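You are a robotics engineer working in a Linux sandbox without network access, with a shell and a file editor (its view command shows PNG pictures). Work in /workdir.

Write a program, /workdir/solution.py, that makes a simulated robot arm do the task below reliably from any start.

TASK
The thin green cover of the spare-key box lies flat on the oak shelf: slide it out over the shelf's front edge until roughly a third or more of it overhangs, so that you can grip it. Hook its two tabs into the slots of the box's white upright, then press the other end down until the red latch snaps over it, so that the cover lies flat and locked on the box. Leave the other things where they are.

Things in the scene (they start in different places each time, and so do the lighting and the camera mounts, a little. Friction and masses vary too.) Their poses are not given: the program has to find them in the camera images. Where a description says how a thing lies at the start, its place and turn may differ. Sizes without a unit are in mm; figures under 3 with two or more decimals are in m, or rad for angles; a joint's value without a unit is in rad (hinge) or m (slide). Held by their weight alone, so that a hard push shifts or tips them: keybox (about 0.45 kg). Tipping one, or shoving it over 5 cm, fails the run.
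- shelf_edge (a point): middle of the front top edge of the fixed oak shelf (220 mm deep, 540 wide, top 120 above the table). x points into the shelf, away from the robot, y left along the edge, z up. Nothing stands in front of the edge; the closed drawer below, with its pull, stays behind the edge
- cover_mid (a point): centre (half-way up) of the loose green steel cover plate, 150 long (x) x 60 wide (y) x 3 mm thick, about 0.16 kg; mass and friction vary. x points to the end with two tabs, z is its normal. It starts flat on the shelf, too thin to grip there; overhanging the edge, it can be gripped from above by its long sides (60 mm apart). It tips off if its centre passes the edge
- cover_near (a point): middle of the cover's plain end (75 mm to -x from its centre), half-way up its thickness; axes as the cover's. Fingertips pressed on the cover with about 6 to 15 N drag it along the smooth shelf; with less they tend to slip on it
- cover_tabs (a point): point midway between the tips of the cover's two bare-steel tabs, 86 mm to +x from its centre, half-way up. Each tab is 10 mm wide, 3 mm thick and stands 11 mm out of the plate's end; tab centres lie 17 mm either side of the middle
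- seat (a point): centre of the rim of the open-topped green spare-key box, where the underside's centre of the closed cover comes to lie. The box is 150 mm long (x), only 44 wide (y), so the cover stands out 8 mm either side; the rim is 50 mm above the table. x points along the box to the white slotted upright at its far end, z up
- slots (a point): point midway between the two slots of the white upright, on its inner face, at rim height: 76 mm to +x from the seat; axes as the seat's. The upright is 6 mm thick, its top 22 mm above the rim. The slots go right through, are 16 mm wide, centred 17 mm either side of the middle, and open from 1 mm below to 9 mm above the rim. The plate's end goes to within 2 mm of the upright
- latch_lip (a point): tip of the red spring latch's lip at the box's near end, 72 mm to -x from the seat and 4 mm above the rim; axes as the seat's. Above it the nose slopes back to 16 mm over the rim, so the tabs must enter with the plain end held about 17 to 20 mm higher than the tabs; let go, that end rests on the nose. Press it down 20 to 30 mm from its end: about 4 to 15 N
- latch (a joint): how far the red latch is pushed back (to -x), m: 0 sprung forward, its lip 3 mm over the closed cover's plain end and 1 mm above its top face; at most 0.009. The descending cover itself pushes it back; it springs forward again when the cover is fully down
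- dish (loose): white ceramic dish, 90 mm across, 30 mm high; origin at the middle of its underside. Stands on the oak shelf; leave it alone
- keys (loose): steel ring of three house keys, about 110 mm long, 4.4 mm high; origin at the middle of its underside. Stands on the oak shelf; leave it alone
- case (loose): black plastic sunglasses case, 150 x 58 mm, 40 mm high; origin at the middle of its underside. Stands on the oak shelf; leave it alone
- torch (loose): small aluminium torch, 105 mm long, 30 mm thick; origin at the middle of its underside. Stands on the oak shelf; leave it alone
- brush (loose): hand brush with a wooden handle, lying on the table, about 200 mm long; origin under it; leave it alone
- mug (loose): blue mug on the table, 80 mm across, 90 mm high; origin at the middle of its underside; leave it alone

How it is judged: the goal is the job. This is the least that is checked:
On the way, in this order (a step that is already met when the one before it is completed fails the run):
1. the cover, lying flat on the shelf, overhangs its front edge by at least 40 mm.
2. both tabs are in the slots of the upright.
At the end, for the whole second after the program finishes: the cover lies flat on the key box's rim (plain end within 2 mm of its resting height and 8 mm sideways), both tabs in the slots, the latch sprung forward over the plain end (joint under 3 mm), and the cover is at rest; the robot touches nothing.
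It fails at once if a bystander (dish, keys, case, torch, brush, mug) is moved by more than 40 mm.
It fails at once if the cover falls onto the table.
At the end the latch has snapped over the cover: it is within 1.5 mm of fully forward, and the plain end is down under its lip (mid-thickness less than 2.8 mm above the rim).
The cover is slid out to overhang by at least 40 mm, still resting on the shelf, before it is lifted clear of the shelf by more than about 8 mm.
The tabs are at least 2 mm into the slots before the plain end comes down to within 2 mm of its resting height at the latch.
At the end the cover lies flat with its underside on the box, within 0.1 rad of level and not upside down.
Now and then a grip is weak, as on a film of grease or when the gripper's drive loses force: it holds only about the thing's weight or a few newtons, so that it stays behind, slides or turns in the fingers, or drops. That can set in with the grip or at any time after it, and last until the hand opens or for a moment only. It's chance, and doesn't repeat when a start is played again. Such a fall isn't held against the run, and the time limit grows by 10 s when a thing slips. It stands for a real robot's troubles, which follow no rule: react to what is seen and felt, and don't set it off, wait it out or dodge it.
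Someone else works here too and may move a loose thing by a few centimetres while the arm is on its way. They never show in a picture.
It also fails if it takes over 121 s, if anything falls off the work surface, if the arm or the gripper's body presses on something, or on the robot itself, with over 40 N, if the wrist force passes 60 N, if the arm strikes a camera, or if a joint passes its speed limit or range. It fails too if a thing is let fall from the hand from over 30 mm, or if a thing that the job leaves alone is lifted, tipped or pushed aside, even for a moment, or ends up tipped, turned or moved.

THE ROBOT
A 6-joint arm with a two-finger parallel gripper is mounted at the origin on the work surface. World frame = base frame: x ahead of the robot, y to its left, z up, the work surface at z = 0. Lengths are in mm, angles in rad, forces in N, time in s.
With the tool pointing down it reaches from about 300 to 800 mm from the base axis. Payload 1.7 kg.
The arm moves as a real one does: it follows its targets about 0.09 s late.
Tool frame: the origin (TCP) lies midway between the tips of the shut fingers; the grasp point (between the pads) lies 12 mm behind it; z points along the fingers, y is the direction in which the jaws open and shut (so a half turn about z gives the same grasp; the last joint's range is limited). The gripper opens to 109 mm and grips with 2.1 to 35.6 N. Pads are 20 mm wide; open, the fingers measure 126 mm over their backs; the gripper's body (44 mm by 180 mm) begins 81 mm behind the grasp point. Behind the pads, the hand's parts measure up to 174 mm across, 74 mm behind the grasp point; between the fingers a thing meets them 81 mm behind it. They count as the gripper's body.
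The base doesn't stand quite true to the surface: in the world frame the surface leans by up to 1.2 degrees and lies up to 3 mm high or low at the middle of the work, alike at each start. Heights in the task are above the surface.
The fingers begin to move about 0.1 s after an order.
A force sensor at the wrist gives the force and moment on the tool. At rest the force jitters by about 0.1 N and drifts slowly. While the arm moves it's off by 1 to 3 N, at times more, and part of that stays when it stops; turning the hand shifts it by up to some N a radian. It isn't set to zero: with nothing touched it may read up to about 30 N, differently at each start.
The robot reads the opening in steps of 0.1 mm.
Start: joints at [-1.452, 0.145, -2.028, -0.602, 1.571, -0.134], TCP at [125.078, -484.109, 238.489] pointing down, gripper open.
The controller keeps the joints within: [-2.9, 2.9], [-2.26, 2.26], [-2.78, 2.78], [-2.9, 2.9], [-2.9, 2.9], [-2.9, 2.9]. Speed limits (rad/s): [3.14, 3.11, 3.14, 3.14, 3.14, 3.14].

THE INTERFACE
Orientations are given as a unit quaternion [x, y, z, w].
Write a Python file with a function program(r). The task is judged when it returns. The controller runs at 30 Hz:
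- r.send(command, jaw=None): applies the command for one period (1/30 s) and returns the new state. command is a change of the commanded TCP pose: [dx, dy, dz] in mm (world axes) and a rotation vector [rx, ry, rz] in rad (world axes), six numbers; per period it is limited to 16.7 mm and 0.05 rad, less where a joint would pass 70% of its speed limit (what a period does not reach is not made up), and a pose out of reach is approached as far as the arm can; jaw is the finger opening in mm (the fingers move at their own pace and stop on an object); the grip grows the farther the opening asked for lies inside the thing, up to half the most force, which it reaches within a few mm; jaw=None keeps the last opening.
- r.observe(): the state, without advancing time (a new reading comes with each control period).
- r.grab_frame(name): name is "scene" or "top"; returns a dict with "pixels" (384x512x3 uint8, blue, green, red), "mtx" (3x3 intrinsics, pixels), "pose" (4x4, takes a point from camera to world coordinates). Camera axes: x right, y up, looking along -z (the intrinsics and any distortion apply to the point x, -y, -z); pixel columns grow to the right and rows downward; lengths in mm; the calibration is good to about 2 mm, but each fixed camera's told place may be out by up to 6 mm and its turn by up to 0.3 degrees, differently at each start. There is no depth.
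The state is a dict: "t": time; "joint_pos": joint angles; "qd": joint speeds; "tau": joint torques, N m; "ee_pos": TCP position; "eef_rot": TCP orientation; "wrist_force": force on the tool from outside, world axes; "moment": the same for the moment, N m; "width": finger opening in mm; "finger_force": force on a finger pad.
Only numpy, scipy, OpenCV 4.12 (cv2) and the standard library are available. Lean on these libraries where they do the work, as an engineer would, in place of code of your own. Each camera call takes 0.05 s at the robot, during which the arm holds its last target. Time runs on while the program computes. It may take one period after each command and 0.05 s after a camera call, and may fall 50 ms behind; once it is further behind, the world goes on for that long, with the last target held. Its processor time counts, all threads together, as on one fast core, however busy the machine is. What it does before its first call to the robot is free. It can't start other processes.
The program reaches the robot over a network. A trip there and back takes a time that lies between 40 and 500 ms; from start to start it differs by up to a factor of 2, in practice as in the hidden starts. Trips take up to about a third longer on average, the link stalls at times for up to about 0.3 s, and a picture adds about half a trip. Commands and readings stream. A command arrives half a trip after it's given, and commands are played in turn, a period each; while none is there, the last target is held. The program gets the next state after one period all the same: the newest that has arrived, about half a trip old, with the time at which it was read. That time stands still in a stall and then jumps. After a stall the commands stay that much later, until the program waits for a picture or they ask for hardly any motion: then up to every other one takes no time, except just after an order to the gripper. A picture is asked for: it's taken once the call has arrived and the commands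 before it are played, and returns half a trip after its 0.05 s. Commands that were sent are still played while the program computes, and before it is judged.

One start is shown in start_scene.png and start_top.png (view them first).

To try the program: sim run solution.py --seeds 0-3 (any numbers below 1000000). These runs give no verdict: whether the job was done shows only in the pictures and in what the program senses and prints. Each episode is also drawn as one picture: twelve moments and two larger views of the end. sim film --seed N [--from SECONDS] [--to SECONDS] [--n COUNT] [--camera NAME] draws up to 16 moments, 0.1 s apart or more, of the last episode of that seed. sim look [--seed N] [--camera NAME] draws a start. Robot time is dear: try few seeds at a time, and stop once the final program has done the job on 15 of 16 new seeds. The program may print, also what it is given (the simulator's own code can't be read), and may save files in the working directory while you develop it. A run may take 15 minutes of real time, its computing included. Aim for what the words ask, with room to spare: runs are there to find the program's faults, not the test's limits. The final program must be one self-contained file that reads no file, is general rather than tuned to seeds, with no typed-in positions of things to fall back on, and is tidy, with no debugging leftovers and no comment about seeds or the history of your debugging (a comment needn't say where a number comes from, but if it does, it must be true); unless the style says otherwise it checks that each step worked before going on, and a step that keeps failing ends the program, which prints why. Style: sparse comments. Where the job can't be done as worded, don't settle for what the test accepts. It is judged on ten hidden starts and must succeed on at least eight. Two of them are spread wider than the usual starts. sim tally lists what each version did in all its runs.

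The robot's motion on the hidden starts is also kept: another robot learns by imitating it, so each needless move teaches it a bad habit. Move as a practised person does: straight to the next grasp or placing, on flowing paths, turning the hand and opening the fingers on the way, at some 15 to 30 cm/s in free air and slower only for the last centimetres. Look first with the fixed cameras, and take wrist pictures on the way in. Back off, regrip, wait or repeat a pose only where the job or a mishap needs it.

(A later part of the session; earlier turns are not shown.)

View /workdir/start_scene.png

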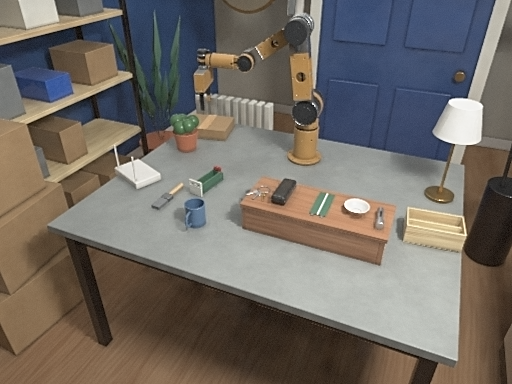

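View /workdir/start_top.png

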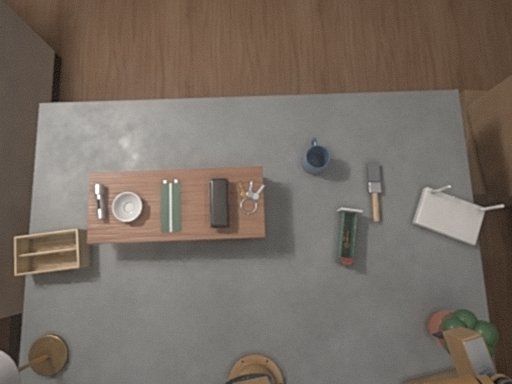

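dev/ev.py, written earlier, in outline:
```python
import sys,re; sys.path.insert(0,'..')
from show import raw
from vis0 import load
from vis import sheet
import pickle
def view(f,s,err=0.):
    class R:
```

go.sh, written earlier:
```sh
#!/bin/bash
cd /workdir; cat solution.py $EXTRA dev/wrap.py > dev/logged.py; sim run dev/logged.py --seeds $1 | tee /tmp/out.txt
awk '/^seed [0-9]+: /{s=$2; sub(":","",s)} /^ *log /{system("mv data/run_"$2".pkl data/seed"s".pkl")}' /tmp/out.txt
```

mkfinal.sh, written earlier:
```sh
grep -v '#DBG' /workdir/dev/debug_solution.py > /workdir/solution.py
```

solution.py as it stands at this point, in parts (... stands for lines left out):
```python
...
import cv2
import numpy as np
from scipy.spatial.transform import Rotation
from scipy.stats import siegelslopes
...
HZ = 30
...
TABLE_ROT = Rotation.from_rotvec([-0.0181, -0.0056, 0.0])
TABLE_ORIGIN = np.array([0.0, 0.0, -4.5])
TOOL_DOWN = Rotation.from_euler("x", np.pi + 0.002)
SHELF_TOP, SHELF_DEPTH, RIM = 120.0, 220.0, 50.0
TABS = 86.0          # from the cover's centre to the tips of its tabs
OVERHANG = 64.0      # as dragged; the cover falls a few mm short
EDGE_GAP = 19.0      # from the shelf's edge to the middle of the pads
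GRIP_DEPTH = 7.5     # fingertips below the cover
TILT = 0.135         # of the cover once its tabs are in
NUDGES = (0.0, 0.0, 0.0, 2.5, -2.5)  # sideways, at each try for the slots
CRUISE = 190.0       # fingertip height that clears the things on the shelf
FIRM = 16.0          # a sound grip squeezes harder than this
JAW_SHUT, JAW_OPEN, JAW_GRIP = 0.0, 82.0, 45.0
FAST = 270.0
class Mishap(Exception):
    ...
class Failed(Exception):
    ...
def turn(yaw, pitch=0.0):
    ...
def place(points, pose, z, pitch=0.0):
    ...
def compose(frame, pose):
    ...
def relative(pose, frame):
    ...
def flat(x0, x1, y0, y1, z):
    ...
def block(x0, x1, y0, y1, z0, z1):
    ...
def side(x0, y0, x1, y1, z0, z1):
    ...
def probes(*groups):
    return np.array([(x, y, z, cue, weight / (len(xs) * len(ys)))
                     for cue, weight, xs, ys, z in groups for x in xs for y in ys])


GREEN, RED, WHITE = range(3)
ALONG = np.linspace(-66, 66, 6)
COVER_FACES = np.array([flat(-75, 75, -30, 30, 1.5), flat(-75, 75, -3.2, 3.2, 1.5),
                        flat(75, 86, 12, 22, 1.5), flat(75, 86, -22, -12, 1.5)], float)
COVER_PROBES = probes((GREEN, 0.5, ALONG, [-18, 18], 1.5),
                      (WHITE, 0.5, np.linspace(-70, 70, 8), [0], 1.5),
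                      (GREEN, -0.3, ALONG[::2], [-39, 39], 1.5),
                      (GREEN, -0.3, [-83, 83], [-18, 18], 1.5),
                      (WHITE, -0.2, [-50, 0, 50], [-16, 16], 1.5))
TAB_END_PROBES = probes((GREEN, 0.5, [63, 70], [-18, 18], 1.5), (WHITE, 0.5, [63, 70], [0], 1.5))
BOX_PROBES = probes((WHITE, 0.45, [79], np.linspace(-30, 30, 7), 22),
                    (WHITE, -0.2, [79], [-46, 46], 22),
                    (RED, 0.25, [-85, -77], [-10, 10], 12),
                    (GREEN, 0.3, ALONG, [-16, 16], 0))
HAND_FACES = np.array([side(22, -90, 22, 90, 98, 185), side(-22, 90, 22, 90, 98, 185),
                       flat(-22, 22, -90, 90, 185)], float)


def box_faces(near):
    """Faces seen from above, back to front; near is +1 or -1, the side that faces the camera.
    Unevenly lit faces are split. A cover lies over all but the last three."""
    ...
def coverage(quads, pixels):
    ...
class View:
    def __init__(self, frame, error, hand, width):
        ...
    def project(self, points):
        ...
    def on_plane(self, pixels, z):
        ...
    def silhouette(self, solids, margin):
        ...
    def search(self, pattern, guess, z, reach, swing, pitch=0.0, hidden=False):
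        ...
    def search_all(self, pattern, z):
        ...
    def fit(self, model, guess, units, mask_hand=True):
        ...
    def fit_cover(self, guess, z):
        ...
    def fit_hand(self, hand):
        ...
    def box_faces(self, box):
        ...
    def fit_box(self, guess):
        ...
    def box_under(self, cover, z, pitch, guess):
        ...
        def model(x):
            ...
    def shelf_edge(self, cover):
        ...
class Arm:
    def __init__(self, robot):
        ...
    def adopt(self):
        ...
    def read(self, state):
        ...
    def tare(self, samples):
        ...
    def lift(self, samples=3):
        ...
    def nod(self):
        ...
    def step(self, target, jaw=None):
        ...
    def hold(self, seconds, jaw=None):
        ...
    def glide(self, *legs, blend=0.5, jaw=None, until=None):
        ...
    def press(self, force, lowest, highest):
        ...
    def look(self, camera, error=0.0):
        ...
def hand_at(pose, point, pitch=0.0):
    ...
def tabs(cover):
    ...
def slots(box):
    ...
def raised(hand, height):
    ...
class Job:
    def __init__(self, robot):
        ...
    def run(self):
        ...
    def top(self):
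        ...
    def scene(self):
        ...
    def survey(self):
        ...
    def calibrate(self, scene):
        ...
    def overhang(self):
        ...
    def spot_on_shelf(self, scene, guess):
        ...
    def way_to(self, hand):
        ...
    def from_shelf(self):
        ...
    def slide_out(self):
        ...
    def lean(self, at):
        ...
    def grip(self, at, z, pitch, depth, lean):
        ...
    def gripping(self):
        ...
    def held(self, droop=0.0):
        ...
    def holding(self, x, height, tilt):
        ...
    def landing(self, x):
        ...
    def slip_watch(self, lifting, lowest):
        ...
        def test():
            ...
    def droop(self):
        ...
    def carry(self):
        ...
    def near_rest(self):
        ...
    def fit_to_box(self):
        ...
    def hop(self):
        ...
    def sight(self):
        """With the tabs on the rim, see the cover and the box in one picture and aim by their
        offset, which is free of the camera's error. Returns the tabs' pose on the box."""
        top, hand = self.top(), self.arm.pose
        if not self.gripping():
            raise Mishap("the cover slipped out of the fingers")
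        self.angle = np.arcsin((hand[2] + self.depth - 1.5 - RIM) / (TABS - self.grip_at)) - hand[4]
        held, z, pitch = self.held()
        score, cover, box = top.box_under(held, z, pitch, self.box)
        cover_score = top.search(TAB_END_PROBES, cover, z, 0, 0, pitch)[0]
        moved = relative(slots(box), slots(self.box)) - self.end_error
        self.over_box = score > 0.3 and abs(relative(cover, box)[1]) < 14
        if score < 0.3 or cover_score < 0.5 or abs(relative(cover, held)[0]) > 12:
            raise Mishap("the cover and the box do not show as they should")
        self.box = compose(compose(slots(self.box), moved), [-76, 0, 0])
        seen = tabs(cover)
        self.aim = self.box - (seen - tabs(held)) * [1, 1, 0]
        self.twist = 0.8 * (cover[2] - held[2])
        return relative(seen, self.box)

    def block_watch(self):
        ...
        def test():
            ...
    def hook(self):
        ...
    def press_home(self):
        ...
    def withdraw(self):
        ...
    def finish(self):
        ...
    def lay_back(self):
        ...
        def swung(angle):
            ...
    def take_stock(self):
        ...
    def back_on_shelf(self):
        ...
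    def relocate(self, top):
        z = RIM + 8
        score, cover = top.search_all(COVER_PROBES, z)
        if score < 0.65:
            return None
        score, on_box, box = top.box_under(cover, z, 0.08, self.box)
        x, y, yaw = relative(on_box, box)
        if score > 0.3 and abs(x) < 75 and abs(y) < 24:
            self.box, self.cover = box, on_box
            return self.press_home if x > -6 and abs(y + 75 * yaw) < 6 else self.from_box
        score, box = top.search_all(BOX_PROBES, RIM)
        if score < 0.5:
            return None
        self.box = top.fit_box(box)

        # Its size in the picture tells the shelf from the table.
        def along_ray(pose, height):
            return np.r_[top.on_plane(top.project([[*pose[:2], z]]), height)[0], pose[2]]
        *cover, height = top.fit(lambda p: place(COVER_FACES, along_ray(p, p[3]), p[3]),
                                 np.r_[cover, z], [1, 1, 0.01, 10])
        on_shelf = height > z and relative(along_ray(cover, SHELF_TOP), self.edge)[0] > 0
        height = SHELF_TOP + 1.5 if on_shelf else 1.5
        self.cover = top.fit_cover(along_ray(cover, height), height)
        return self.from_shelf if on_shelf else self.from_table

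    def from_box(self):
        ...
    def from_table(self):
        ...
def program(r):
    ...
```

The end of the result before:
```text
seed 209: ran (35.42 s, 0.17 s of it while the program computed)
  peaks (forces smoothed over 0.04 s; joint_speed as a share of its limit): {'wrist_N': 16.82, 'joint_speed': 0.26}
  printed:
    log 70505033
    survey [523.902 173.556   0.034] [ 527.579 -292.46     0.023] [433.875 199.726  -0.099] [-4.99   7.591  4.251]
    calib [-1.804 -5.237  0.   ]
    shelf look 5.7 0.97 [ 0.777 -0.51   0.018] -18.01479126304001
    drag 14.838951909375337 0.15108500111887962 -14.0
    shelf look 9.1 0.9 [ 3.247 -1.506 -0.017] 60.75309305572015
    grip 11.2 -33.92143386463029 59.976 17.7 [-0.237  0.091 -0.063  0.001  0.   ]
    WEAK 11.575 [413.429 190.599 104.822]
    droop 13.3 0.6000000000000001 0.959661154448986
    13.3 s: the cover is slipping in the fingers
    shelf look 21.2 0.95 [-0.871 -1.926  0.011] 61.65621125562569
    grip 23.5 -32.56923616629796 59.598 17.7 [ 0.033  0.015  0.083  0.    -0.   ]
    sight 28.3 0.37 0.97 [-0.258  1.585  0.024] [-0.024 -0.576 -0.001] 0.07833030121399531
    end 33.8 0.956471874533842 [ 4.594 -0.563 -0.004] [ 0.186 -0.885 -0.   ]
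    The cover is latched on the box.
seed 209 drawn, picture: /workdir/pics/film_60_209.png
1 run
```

```bash
cd /workdir && sh dev/mkfinal.sh && cd dev && cat > margin.py <<'E'
from ev import *
s0=pickle.load(open('../data/cap0.pkl','rb'))['s']
D=load(); T=np.mean([d['top']['pose'] for d in D],0); T[:3,:3]=Rotation.from_matrix(T[:3,:3]).as_matrix()
P=pickle.load(open('../data/poses.pkl','rb'));R=[]
for sd,(c,b,e) in enumerate(P):
    f=dict(D[0]['top'],pose=T,pixels=cv2.imread(f'../data/look_top_{sd}.png'))
    a,v=view(f,s0)
    out=[]
    for dx in (0,25):
        m=v.silhouette(place([block(-130,18+dx,-35,35,0,10)],b,RIM),1)
        s,g=v.search(BOX_PROBES,b,RIM,54,0.24,hidden=m); out+=[s,np.hypot(*relative(slots(g),slots(b))[:2])]
    m=v.silhouette(place([block(-130,95,-45,45,-50,25)],b,RIM),1)
    R.append([sd,*out,v.search(BOX_PROBES,b,RIM,54,0.24,hidden=m)[0]])
R=np.array(R);print(np.percentile(R,[0,2,10,50,90,100],axis=0));print(R[np.argsort(R[:,3])[:6]])
E
python3 margin.py
```

```text
[[  0.     0.32   0.     0.28   0.     0.02]
 [  2.78   0.42   0.     0.38   0.     0.02]
 [ 13.9    0.5    0.     0.46   0.     0.02]
 [ 69.5    0.54   3.     0.49   2.99   0.07]
 [125.1    0.55   6.     0.5    6.     0.15]
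 [139.     0.55   6.71   0.5    9.04   0.2 ]]
[[ 58.     0.32   0.72   0.28   0.72   0.03]
 [106.     0.39   0.     0.35   0.     0.09]
 [112.     0.41   0.     0.36   3.06   0.04]
 [ 90.     0.42   3.04   0.38   3.04   0.02]
 [131.     0.45   6.08   0.4    9.04   0.16]
 [135.     0.47   0.     0.42   0.     0.02]]
```

```bash
cd /workdir && python3 - <<'E'
s=open('dev/debug_solution.py').read()
def rep(a,b):
    global s
    assert s.count(a)==1,a
    s=s.replace(a,b)
rep("self.over_box = score > 0.3 and","self.over_box = score > END_SEEN and")
rep("if score < 0.3 or cover_score","if score < END_SEEN or cover_score")
rep("if score > 0.3 and abs(x) < 75","if score > END_SEEN and abs(x) < 75")
rep("HAND_FACES = ","END_SEEN = 0.24  # least score of a box that shows only its far end\nHAND_FACES = ")
open('dev/debug_solution.py','w').write(s)
E
mk(){ sed "s/TRIG/$2/; s/DUR/$3/; s/WJ/$4/" dev/weak_t.py > dev/weak_$1.py; }; mk D "x['t']>st['t0']+1.5 and x['ee_pos'][1]<0" 6 59.9; EXTRA="dev/weak_D.py" dev/go.sh 209;  cd dev; python3 show.py 209 11 40
```

```text
seed 209: ran (22.51 s, 0.18 s of it while the program computed)
  peaks (forces smoothed over 0.04 s; joint_speed as a share of its limit): {'wrist_N': 16.61, 'joint_speed': 0.26}
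  printed:
    log 70505033
    survey [523.902 173.556   0.034] [ 527.579 -292.46     0.023] [433.875 199.726  -0.099] [-4.99   7.591  4.251]
    calib [-2.006 -5.295  0.   ]
    shelf look 5.7 0.97 [ 0.765 -0.499  0.017] -18.00187928195217
    drag 14.824670061326003 0.1504563997840766 -14.0
    shelf look 9.0 0.9 [ 3.896 -1.456 -0.016] 60.104044445235516
    grip 11.2 -34.545638907482356 59.598 17.7 [-0.243  0.076 -0.093  0.001  0.   ]
    WEAK 13.4417 [426.229 -11.45  186.911]
    sight 15.9 0.38 0.97 [-3.405 -0.111  0.009] [ 0.004 -0.68  -0.001] -0.5572561784596068
    end 20.9 0.9494243177585304 [ 4.44  -0.359  0.001] [ 0.72  -0.368 -0.006]
    The cover is latched on the box.
seed 209 drawn, picture: /workdir/pics/film_61_209.png
1 run
```

View /tmp/p.png

```bash
cd /workdir && sh dev/mkfinal.sh && python3 -m pyflakes solution.py; awk 'length>120{print FNR": "length}' solution.py; sed -n '1,32p;/^class Job/,$p' solution.py
```

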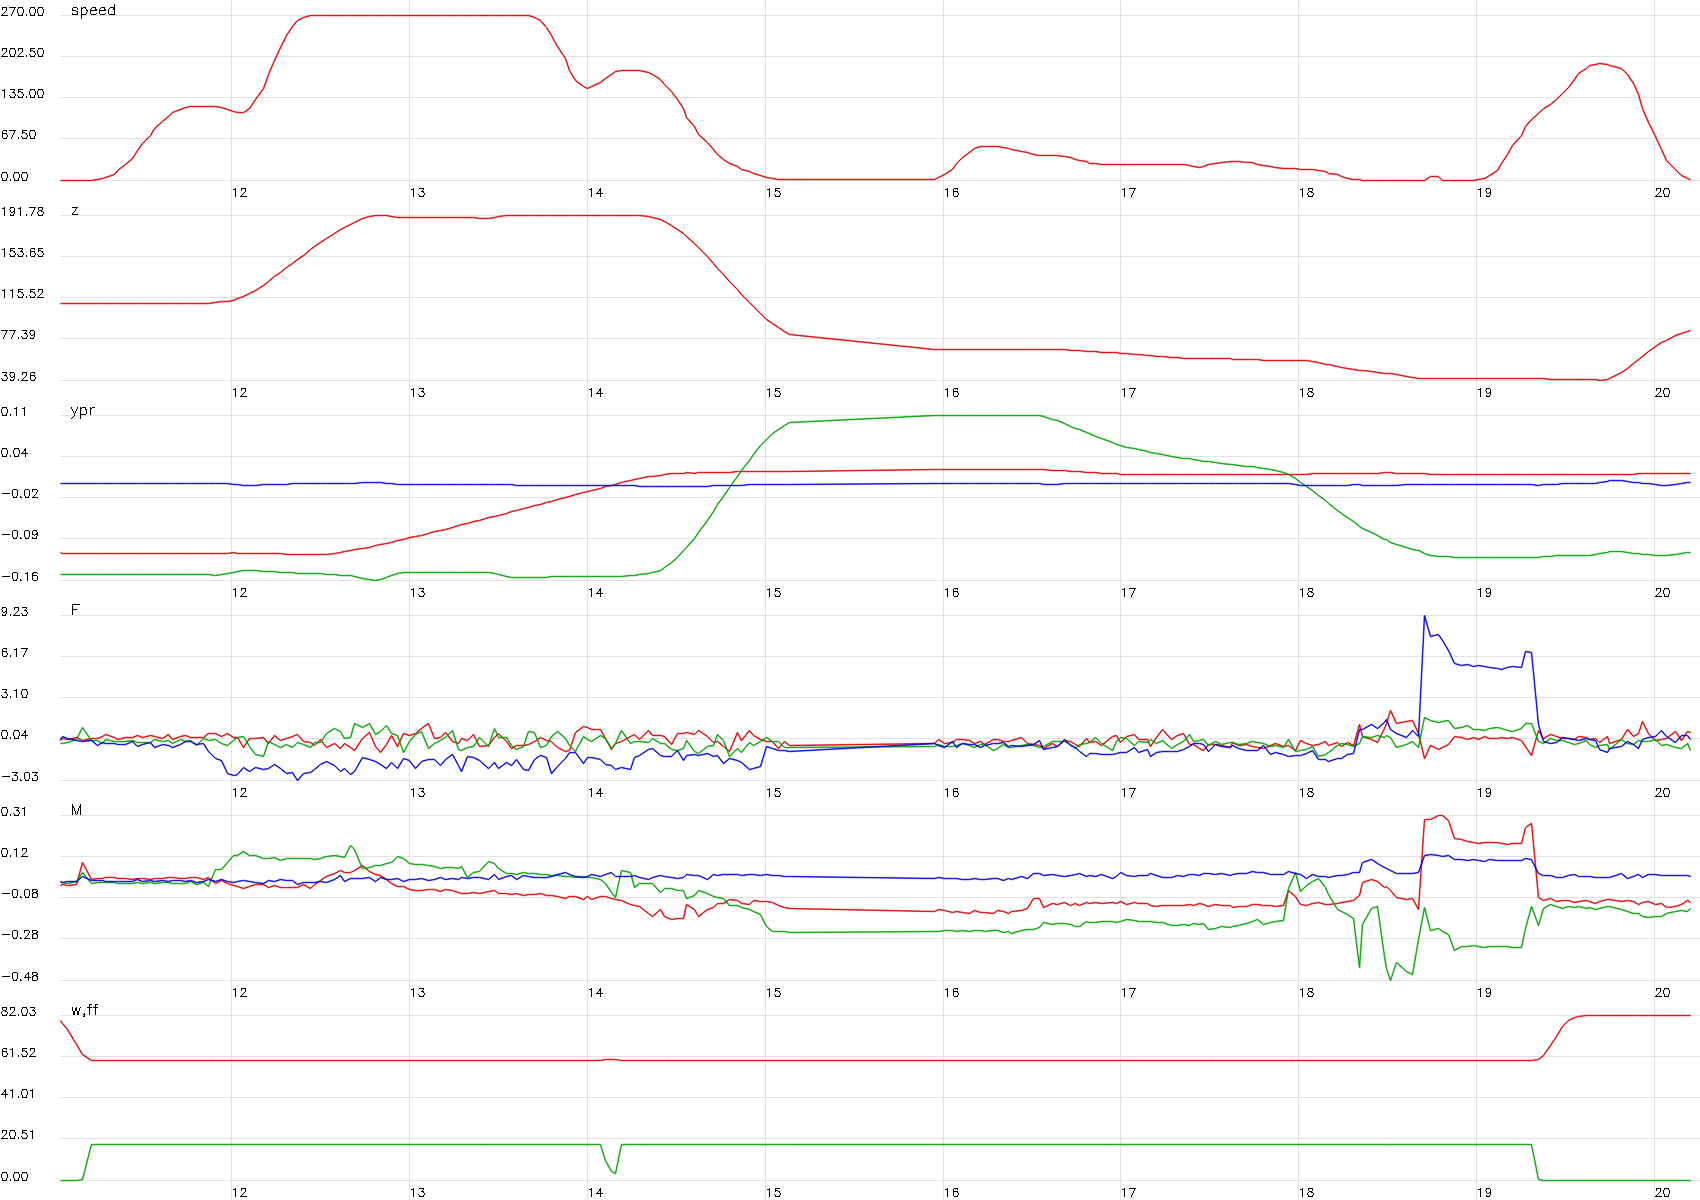

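```text
"""Slide the key box's cover off the shelf, hook it into the box and latch it.

Everything is worked out in the table's frame (z = 0 on the surface), in mm, rad and N.
A planar pose is (x, y, yaw); a hand pose is (x, y, z, yaw, pitch) of the TCP.
"""
import cv2
import numpy as np
from scipy.spatial.transform import Rotation
from scipy.stats import siegelslopes

cv2.setNumThreads(1)

HZ = 30
# How the base stands to the surface and the fingertips to the tool frame, measured by touch.
TABLE_ROT = Rotation.from_rotvec([-0.0181, -0.0056, 0.0])
TABLE_ORIGIN = np.array([0.0, 0.0, -4.5])
TOOL_DOWN = Rotation.from_euler("x", np.pi + 0.002)

SHELF_TOP, SHELF_DEPTH, RIM = 120.0, 220.0, 50.0
TABS = 86.0          # from the cover's centre to the tips of its tabs
OVERHANG = 64.0      # as dragged; the cover falls a few mm short
EDGE_GAP = 19.0      # from the shelf's edge to the middle of the pads
GRIP_DEPTH = 11.0    # fingertips below the cover
TILT = 0.135         # of the cover once its tabs are in
NUDGES = (0.0, 0.0, 0.0, 2.5, -2.5)  # sideways, at each try for the slots
CRUISE = 190.0       # fingertip height that clears the things on the shelf
FIRM = 16.0          # a sound grip squeezes harder than this
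JAW_SHUT, JAW_OPEN, JAW_GRIP = 0.0, 82.0, 45.0
FAST = 270.0


class Mishap(Exception):
class Job:
    def __init__(self, robot):
        self.arm = Arm(robot)
        self.park = self.arm.pose.copy()
        self.top_error, self.scene_error, self.calibrated = np.zeros(3), np.zeros(3), False
        self.over_box, self.rest, self.drooped, self.misses = False, None, 0.0, 0

    def run(self):
        self.survey()
        resume = self.from_shelf
        for _ in range(5):
            try:
                return resume()
            except Mishap as mishap:
                print(f"{self.arm.time:.1f} s: {mishap}")
                if self.arm.time > 100:
                    raise Failed(f"out of time: {mishap}")
                resume, reason = self.take_stock(), mishap
        raise Failed(f"too many mishaps, the last: {reason}")

    def top(self):
        return self.arm.look("top", self.top_error)

    def scene(self):
        return self.arm.look("scene", self.scene_error)

    def survey(self):
        top, scene = self.top(), self.scene()
        self.arm.adopt()
        z = SHELF_TOP + 1.5
        (cover_score, cover), (box_score, box) = top.search_all(COVER_PROBES, z), top.search_all(BOX_PROBES, RIM)
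        if min(cover_score, box_score) < 0.5:
            raise Failed("the cover or the box is not to be seen")
        self.cover, self.box = top.fit_cover(cover, z), top.fit_box(box)
        self.edge, self.eye = top.shelf_edge(self.cover), top.eye
        # Later only the box's far end will show: learn how that view errs in this light.
        top.hidden |= top.silhouette(place([block(-120, 30, -45, 45, -50, 0)], self.box, RIM), 0)
        self.end_error = relative(slots(top.fit_box(self.box)), slots(self.box))
        cover = scene.fit_cover(scene.search(COVER_PROBES, self.cover, z, 42, 0.04)[1], z)
        apart, ray = (cover - self.cover) * [1, 1, 0], np.r_[cover[:2], z] - scene.eye
        self.scene_error = apart - ray * (apart @ ray) / (ray @ ray)

    def calibrate(self, scene):
        """Tie both cameras, which so far only agree with each other, to the hand."""
        shift = scene.fit_hand(self.arm.pose)
        ray = np.r_[self.cover[:2], SHELF_TOP] - scene.eye
        level = shift - ray * shift[2] / ray[2]
        if np.linalg.norm(level) < 18:
            scene.eye -= shift
            self.scene_error += shift
            self.top_error += level
            self.cover, self.box, self.edge = self.cover - level, self.box - level, self.edge - level
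        self.calibrated = True

    # ------------------------------------------------------------ the shelf

    def overhang(self):
        return 75 - relative(self.cover, self.edge)[0]

    def spot_on_shelf(self, scene, guess):
        z = SHELF_TOP + 1.5
        score, cover = scene.search(COVER_PROBES, guess, z, 54, 0.4)
        if score > 0.5:
            self.cover = scene.fit_cover(cover, z)
        return score > 0.5

    def way_to(self, hand):
        """Legs that end at a hand pose, passing over whatever stands between."""
        start = self.arm.target
        way = (start - hand)[:2]
        distance = np.linalg.norm(way)
        if distance < 90:
            return [(hand, 120)]
        rise = [(np.r_[start[:2], CRUISE, start[3:]], 170)] if start[2] < CRUISE - 10 else []
        short = 45 * way / distance if hand[2] > SHELF_TOP + 20 else 0
        return rise + [(np.r_[hand[:2] + short, CRUISE, hand[3:]], FAST), (hand, 170)]

    def from_shelf(self):
        if self.overhang() < 50:
            self.slide_out()
        inside, _, skew = relative(self.cover, self.edge)
        at = -(inside + EDGE_GAP) / np.cos(skew) - 40 * abs(np.tan(skew))
        self.grip(at, SHELF_TOP + 1.5, 0.0, GRIP_DEPTH, self.lean(at))
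        self.rest = self.arm.target.copy()
        self.fit_to_box()

    def slide_out(self):
        arm, top = self.arm, SHELF_TOP + 3
        arm.glide(*self.way_to(hand_at(self.cover, [10, 0, top + 25])), blend=0.7, jaw=JAW_SHUT)
        scene = self.scene()
        if not self.calibrated:
            self.calibrate(scene)
        if not self.spot_on_shelf(scene, self.cover):
            raise Mishap("the cover is not where it was")
        _, across, skew = relative(self.cover, self.edge)
        aside = np.clip(-95 * skew, -14, 14)  # pulled off-centre, the cover turns square to the edge
        touch = hand_at(self.cover, [10, aside, top])
        arm.tare(1)
        arm.glide((raised(touch, 5), 100), (raised(touch, -1.4), 20), blend=0.35)
        if not arm.press(2.5, top - 2, top + 4):
            raise Mishap("no cover under the fingertips")
        goal = compose(self.edge, [75 - OVERHANG, across, 0])
        arm.glide((hand_at(goal, [10, aside, min(arm.pose[2], top) - 0.7]), 100), blend=0.45)
        if not self.spot_on_shelf(self.scene(), goal) or self.overhang() < 50:
            raise Mishap("the cover did not come far enough over the edge")

    # ------------------------------------------------------------ the cover in the hand

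    def lean(self, at):
        """How far the hand leans back to grip: enough for the top camera to see the tabs past it
        at the box, but not so far that the elbow folds up."""
        parallax = -0.2 * (relative([*self.eye[:2], 0], self.box)[0] + 80)
        wanted = np.clip(0.26 + (parallax + at - 13) / 185, 0.15, 0.26)
        room = np.linalg.norm(place([at, 0, 0], self.cover, 0)[:2]) - 355
        return np.clip(room / 250, 0.04, wanted)

    def grip(self, at, z, pitch, depth, lean):
        """Grip the long sides, `at` along the cover, whose centre lies at height z."""
        arm = self.arm
        hand = hand_at(self.cover, turn(0, pitch) @ [at, 0, -depth] + [0, 0, z], pitch - lean)
        if arm.target[2] < SHELF_TOP + 10:  # still pressing on it
            arm.glide((raised(arm.target, 14), 70), (raised(hand, depth + 13), 90), (hand, 60), blend=0.35,
                      jaw=lambda target: JAW_OPEN if target[2] > SHELF_TOP + 6 else None)
        else:
            arm.tare(1)
            if arm.glide(*self.way_to(raised(hand, 25)), (raised(hand, 3), 40), (hand, 8), jaw=JAW_OPEN,
                         until=lambda: arm.lift() > 12):
                raise Mishap("the fingers struck something")
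        for _ in range(round(1.5 * HZ)):
            if arm.width > JAW_OPEN - 8:
                arm.tare(5)
            arm.hold(1 / HZ, JAW_GRIP)
            if arm.squeeze > FIRM:
                break
        self.grip_at, self.angle, self.depth = at, lean, depth + hand[2] - arm.pose[2]
        if not self.gripping() or arm.squeeze < FIRM:
            arm.hold(0.3, JAW_OPEN)
            raise Mishap("the grip is not firm")

    def gripping(self):
        return 55 < self.arm.width < 66

    def held(self, droop=0.0):
        """Planar pose, height and pitch of the cover, going by the hand."""
        hand = self.arm.pose
        pitch = hand[4] + self.angle + droop
        centre = place([0, 0, self.depth], hand[[0, 1, 3]], hand[2], hand[4] + self.angle)
        centre -= self.grip_at * turn(hand[3], pitch)[:, 0]
        return np.r_[centre[:2], hand[3]], centre[2], pitch

    def holding(self, x, height, tilt):
        """Hand pose that puts the lower edge of the tabs' tips at x along the box, height over the rim."""
        tcp = turn(0, tilt) @ [self.grip_at - TABS, 0, 1.5 - self.depth] + [0, 0, RIM + height]
        return hand_at(compose(self.aim, [x, 0, -self.twist]), tcp, tilt - self.angle)

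    def landing(self, x):
        """Aims the tabs a little below the rim, so that they end up on it however the cover
        sags in the pads. The fingertips stay above the latch, wherever the box has got to."""
        return self.holding(x, -4.5, (20.5 + self.depth) / (TABS - self.grip_at))

    def slip_watch(self, lifting, lowest):
        """A test for the carry: true once the cover feels left behind, turned or obstructed."""
        arm, nods, yaws = self.arm, [], []
        start, level, firm = arm.pose[2], arm.target[4], arm.squeeze > FIRM
        moment = 1.57 * (190 * self.angle - self.grip_at) / 1000  # of the cover's weight, at the wrist

        def test():
            if not self.gripping() or firm and arm.squeeze < FIRM:
                return True
            if not nods and lifting and arm.pose[2] < start + 6 or arm.pose[2] < lowest and len(nods) > 5:
                return False
            nods.append(arm.nod())
            yaws.append(arm.pose[3])
            if lifting and len(nods) == 5 and np.median(nods) < 0.8 * moment:
                return True
            if lifting and 5 < len(nods) < 12 and np.median(nods[-3:]) < 0.62 * moment:
                return True
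            jolt = len(nods) > 10 and np.min(abs(nods[-2:] - np.median(nods[-16:-2]))) > 0.13
            drift = 0.9 * np.ptp(yaws[-20:])  # of the sensor, as the hand turns
            sag = (len(nods) > 20 and abs(arm.pose[4] - level) < 0.015
                   and np.median(nods[-10:]) < np.median(nods[-40:-10]) - 0.045 - drift)
            return jolt or sag or arm.lift() > 1.2
        return test

    def droop(self):
        scene, droops = self.scene(), np.arange(0, 1.7, 0.05)
        scores = [scene.search(COVER_PROBES, cover, z, 6, 0, pitch)[0] for cover, z, pitch in map(self.held, droops)]
        return droops[np.argmax(scores)] if max(scores) > 0.4 else np.inf

    def carry(self):
        """Land the tabs on the rim, which levers a cover that droops a little back into place."""
        arm, land, self.drooped = self.arm, self.landing(38), 0.0
        for attempt in range(4):
            legs, start, hang = [], arm.target, (TABS - self.grip_at) * self.drooped
            if np.linalg.norm((land - start)[:2]) > 20:
                height = CRUISE + hang
                legs = [(np.r_[start[:2], height, start[3:]], 120), (np.r_[land[:2], height, land[3], start[4]], FAST)]
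            if legs or start[2] > land[2] + 12 + hang:
                legs.append((raised(land, 12 + hang), 180))
            if not arm.glide(*legs, (land, 40), blend=0.6, until=self.slip_watch(attempt == 0, land[2] + 25 + hang)):
                return
            if not self.gripping():
                raise Mishap("the cover slipped out of the fingers")
            self.drooped = self.droop()
            if self.drooped > 0.47 or self.near_rest() and (self.drooped > 0.17 or arm.squeeze < FIRM):
                break
        raise Mishap("the cover is slipping in the fingers")

    def near_rest(self):
        return np.linalg.norm((self.arm.target - self.rest)[:2]) < 130

    # ------------------------------------------------------------ the box

    def fit_to_box(self):
        self.aim, self.twist = self.box, 0.0
        if self.over_box:
            self.hop()
        else:
            self.carry()
        self.hook()
        seated = self.holding(TABS, 0, 0)[2]
        if not self.arm.press(7, seated - 2.5, seated + 1.2):
            raise Mishap("the cover did not come down firmly on the rim")
        self.finish()

    def hop(self):
        land = self.landing(45)
        self.arm.glide((np.r_[self.arm.target[:2], land[2] + 16, self.arm.target[3:]], 70),
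                       (raised(land, 14), 90), (land, 45), blend=0.35)

    def sight(self):
        """With the tabs on the rim, see the cover and the box in one picture and aim by their
        offset, which is free of the camera's error. Returns the tabs' pose on the box."""
        top, hand = self.top(), self.arm.pose
        if not self.gripping():
            raise Mishap("the cover slipped out of the fingers")
        self.angle = np.arcsin((hand[2] + self.depth - 1.5 - RIM) / (TABS - self.grip_at)) - hand[4]
        held, z, pitch = self.held()
        score, cover, box = top.box_under(held, z, pitch, self.box)
        cover_score = top.search(TAB_END_PROBES, cover, z, 0, 0, pitch)[0]
        moved = relative(slots(box), slots(self.box)) - self.end_error
        self.over_box = score > END_SEEN and abs(relative(cover, box)[1]) < 14
        if score < END_SEEN or cover_score < 0.5 or abs(relative(cover, held)[0]) > 12:
            raise Mishap("the cover and the box do not show as they should")
        self.box = compose(compose(slots(self.box), moved), [-76, 0, 0])
        seen = tabs(cover)
        self.aim = self.box - (seen - tabs(held)) * [1, 1, 0]
        self.twist = 0.8 * (cover[2] - held[2])
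        return relative(seen, self.box)

    def block_watch(self):
        """A test for the way in: true if the tabs push the box, or the cover meets the latch's top."""
        arm, before, entering = self.arm, [], []
        seated = self.holding(TABS, 0, 0)[2]

        def test():
            x = relative(tabs(self.held()[0]), self.aim)[0]
            if 62 < x < 83:
                (before if x < 74 else entering).append(arm.nod())
                if before and len(entering) > 2 and np.median(entering[-3:]) - np.median(before) > 0.13:
                    return True
            return arm.lift() > 6 and arm.pose[2] > seated + 7.5
        return test

    def hook(self):
        """Slide the tabs in and, in the same move, swing the plain end down past the latch.
        They skim the rim, which leaves room for a cover that has rolled in the pads."""
        arm = self.arm
        while True:
            for _ in range(3):
                if abs(self.sight()[1]) < 6:
                    break
                self.hop()
            self.aim = compose(self.aim, [0, NUDGES[self.misses], 0])
            inward = [(self.holding(56, 3, TILT + 0.045), 55), (self.holding(68, 0.3, TILT + 0.025), 40),
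                      (self.holding(TABS, 0.3, TILT), 8 if self.misses else 26)]
            down = [(self.holding(TABS, 0, 0.05), 30), (self.holding(TABS, -1, 0), 18)]
            if not arm.glide(*inward, *down, blend=0.35, until=self.block_watch()):
                return
            top = self.top()
            held, z, pitch = self.held()
            tips = tabs(held) + self.box - self.aim + [0, 0, self.twist]
            _, _, box = top.box_under(compose(tips, [-TABS, 0, 0]), z, pitch, self.box)
            if relative(tips, slots(box))[0] > 6.5:
                arm.glide((self.holding(TABS, 0.3, min(pitch, TILT)), 20), *down, blend=0.35)
                return
            self.misses += 1
            print(f"{arm.time:.1f} s: the tabs missed the slots")
            self.aim = compose(self.aim, [relative(slots(box), slots(self.box))[0], 0, 0])
            arm.glide((self.holding(60, 5, 0.2), 45), (self.landing(50), 40), blend=0.35)
            if self.misses == len(NUDGES):
                raise Failed("the tabs keep missing the slots")
            if self.misses == 2:
                raise Mishap("the cover may sit askew in the fingers")

    def press_home(self):
        arm, shut = self.arm, RIM + 3
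        point = hand_at(self.box, [-50, 0, shut])
        arm.glide(*self.way_to(raised(point, 25)), (raised(point, 9), 50), blend=0.6, jaw=JAW_SHUT)
        arm.tare(5)
        if not arm.press(8, shut - 3, shut + 1.2):
            raise Mishap("the cover does not go down past the latch")
        self.finish()

    def withdraw(self):
        arm = self.arm
        if self.gripping():
            arm.hold(0.2, JAW_OPEN)
        back = np.r_[turn(arm.target[3]) @ [-90, 0, 70], 0, 0]
        arm.glide((raised(arm.target, 30), 130), (arm.target + back, 190))

    def finish(self):
        self.withdraw()
        top = self.top()
        score, cover = top.search(COVER_PROBES, self.box, RIM + 1.5, 30, 0.16)
        _, cover, box = top.box_under(cover, RIM + 1.5, 0.0, self.box)
        x, y, yaw = relative(cover, box)
        u, v = top.project(place([-75, 0, 0], box, RIM)).astype(int)
        short = x < -7 and not top.hidden[v, u]
        if score < 0.5 or short or abs(y + 75 * yaw) > 6 or abs(y - 75 * yaw) > 8:
            raise Mishap("the cover does not lie true on the box")
        print("The cover is latched on the box.")

    # ------------------------------------------------------------ after a mishap

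    def lay_back(self):
        """Put the cover back over the shelf's edge: the way it came while its tabs may still rest there,
        else swinging down about the place of its tabs, which lays it flat however steeply it hangs."""
        arm, rest, length = self.arm, self.rest, TABS - self.grip_at
        low = raised(rest, GRIP_DEPTH)  # it may have slid down to the fingertips

        def swung(angle):
            return low + np.r_[turn(rest[3]) @ [1 - np.cos(angle), 0, np.sin(angle)] * length, 0, 0]
        if self.near_rest() and self.drooped < 0.72:
            back = np.r_[rest[:2], arm.target[2], rest[3:]]
            arm.glide((back, 90), (np.minimum(back, low), 70))
        else:
            above = raised(swung(np.pi / 2), 50)
            if arm.glide((np.r_[arm.target[:2], above[2], arm.target[3:]], 120), (above, 180), blend=0.8,
                         until=lambda: not self.gripping()):
                return
            arm.glide((raised(above, -30), 80), (raised(above, -55), 25), until=lambda: arm.lift() > 2)
            length = max(length, arm.pose[2] - low[2])
            arm.glide(*[(swung(angle), 80) for angle in np.arange(1.4, 0.05, -0.1)], (low, 40), blend=0.4)
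        arm.press(2.5, rest[2] + 3, np.inf)

    def take_stock(self):
        """Empty the hand, find the cover again and return the step to go on with."""
        arm, resume = self.arm, None
        if self.gripping() and not self.over_box and self.rest is not None:
            self.lay_back()
        if arm.width > JAW_SHUT + 10:
            arm.hold(0.3, JAW_OPEN)
        if self.over_box:
            if arm.target[2] < RIM + 40:
                self.withdraw()
            resume = self.relocate(self.top())
        elif np.linalg.norm(arm.target[:2] - self.cover[:2]) < 110 and arm.target[2] > RIM + 50:
            resume = self.from_shelf if self.back_on_shelf() else None
        if not resume:
            up = raised(arm.target, max(CRUISE - arm.target[2], 0))
            arm.glide((up, 170), (self.park, FAST), blend=0.7)
            resume = self.relocate(self.top())
        if not resume:
            raise Failed("the cover, face up, or the box is not to be seen")
        self.over_box, self.rest = resume in (self.from_box, self.press_home), None
        return resume

    def back_on_shelf(self):
        arm = self.arm
        arm.glide((raised(arm.target, max(SHELF_TOP + 30 - arm.target[2], 0)), 100))
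        return self.spot_on_shelf(self.scene(), self.cover) and self.overhang() < 75

    def relocate(self, top):
        z = RIM + 8
        score, cover = top.search_all(COVER_PROBES, z)
        if score < 0.65:
            return None
        score, on_box, box = top.box_under(cover, z, 0.08, self.box)
        x, y, yaw = relative(on_box, box)
        if score > END_SEEN and abs(x) < 75 and abs(y) < 24:
            self.box, self.cover = box, on_box
            return self.press_home if x > -6 and abs(y + 75 * yaw) < 6 else self.from_box
        score, box = top.search_all(BOX_PROBES, RIM)
        if score < 0.5:
            return None
        self.box = top.fit_box(box)

        # Its size in the picture tells the shelf from the table.
        def along_ray(pose, height):
            return np.r_[top.on_plane(top.project([[*pose[:2], z]]), height)[0], pose[2]]
        *cover, height = top.fit(lambda p: place(COVER_FACES, along_ray(p, p[3]), p[3]),
                                 np.r_[cover, z], [1, 1, 0.01, 10])
        on_shelf = height > z and relative(along_ray(cover, SHELF_TOP), self.edge)[0] > 0
        height = SHELF_TOP + 1.5 if on_shelf else 1.5
        self.cover = top.fit_cover(along_ray(cover, height), height)
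        return self.from_shelf if on_shelf else self.from_table

    def from_box(self):
        """The tabs lie on the rim and the plain end on the latch."""
        tilt = 16 / (relative(self.cover, self.box)[0] + TABS + 82)
        self.grip(-36, RIM + 1.5 + TABS * tilt, tilt, GRIP_DEPTH, self.lean(-36))
        self.fit_to_box()

    def from_table(self):
        """Only the very fingertips can pinch it here, so take it back to the shelf for a proper grip."""
        arm, at = self.arm, -6.0
        self.grip(at, 1.5, 0.0, 1.5, 0.0)
        clear = arm.target + np.r_[turn(arm.target[3]) @ [-20, 0, 20], 0, 0]  # the tabs may lie under the shelf's top
        ledge = compose(self.edge, [20, 0, 0])
        down = hand_at(ledge, [at, 0, SHELF_TOP + 1])
        high = CRUISE - 15
        if arm.glide((clear, 50), (np.r_[clear[:2], high, clear[3:]], 150), (np.r_[down[:2], high, down[3:]], 200),
                     (raised(down, 8), 120), (down, 20), blend=0.8, until=lambda: not self.gripping()):
            raise Mishap("the cover slipped out of the fingertips")
        arm.hold(0.3, JAW_OPEN)
        self.cover = ledge
        if not self.back_on_shelf():
            raise Mishap("the cover did not stay on the shelf")
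        self.from_shelf()


def program(r):
    try:
        Job(r).run()
    except Failed as reason:
        print("Stopped:", reason)
```

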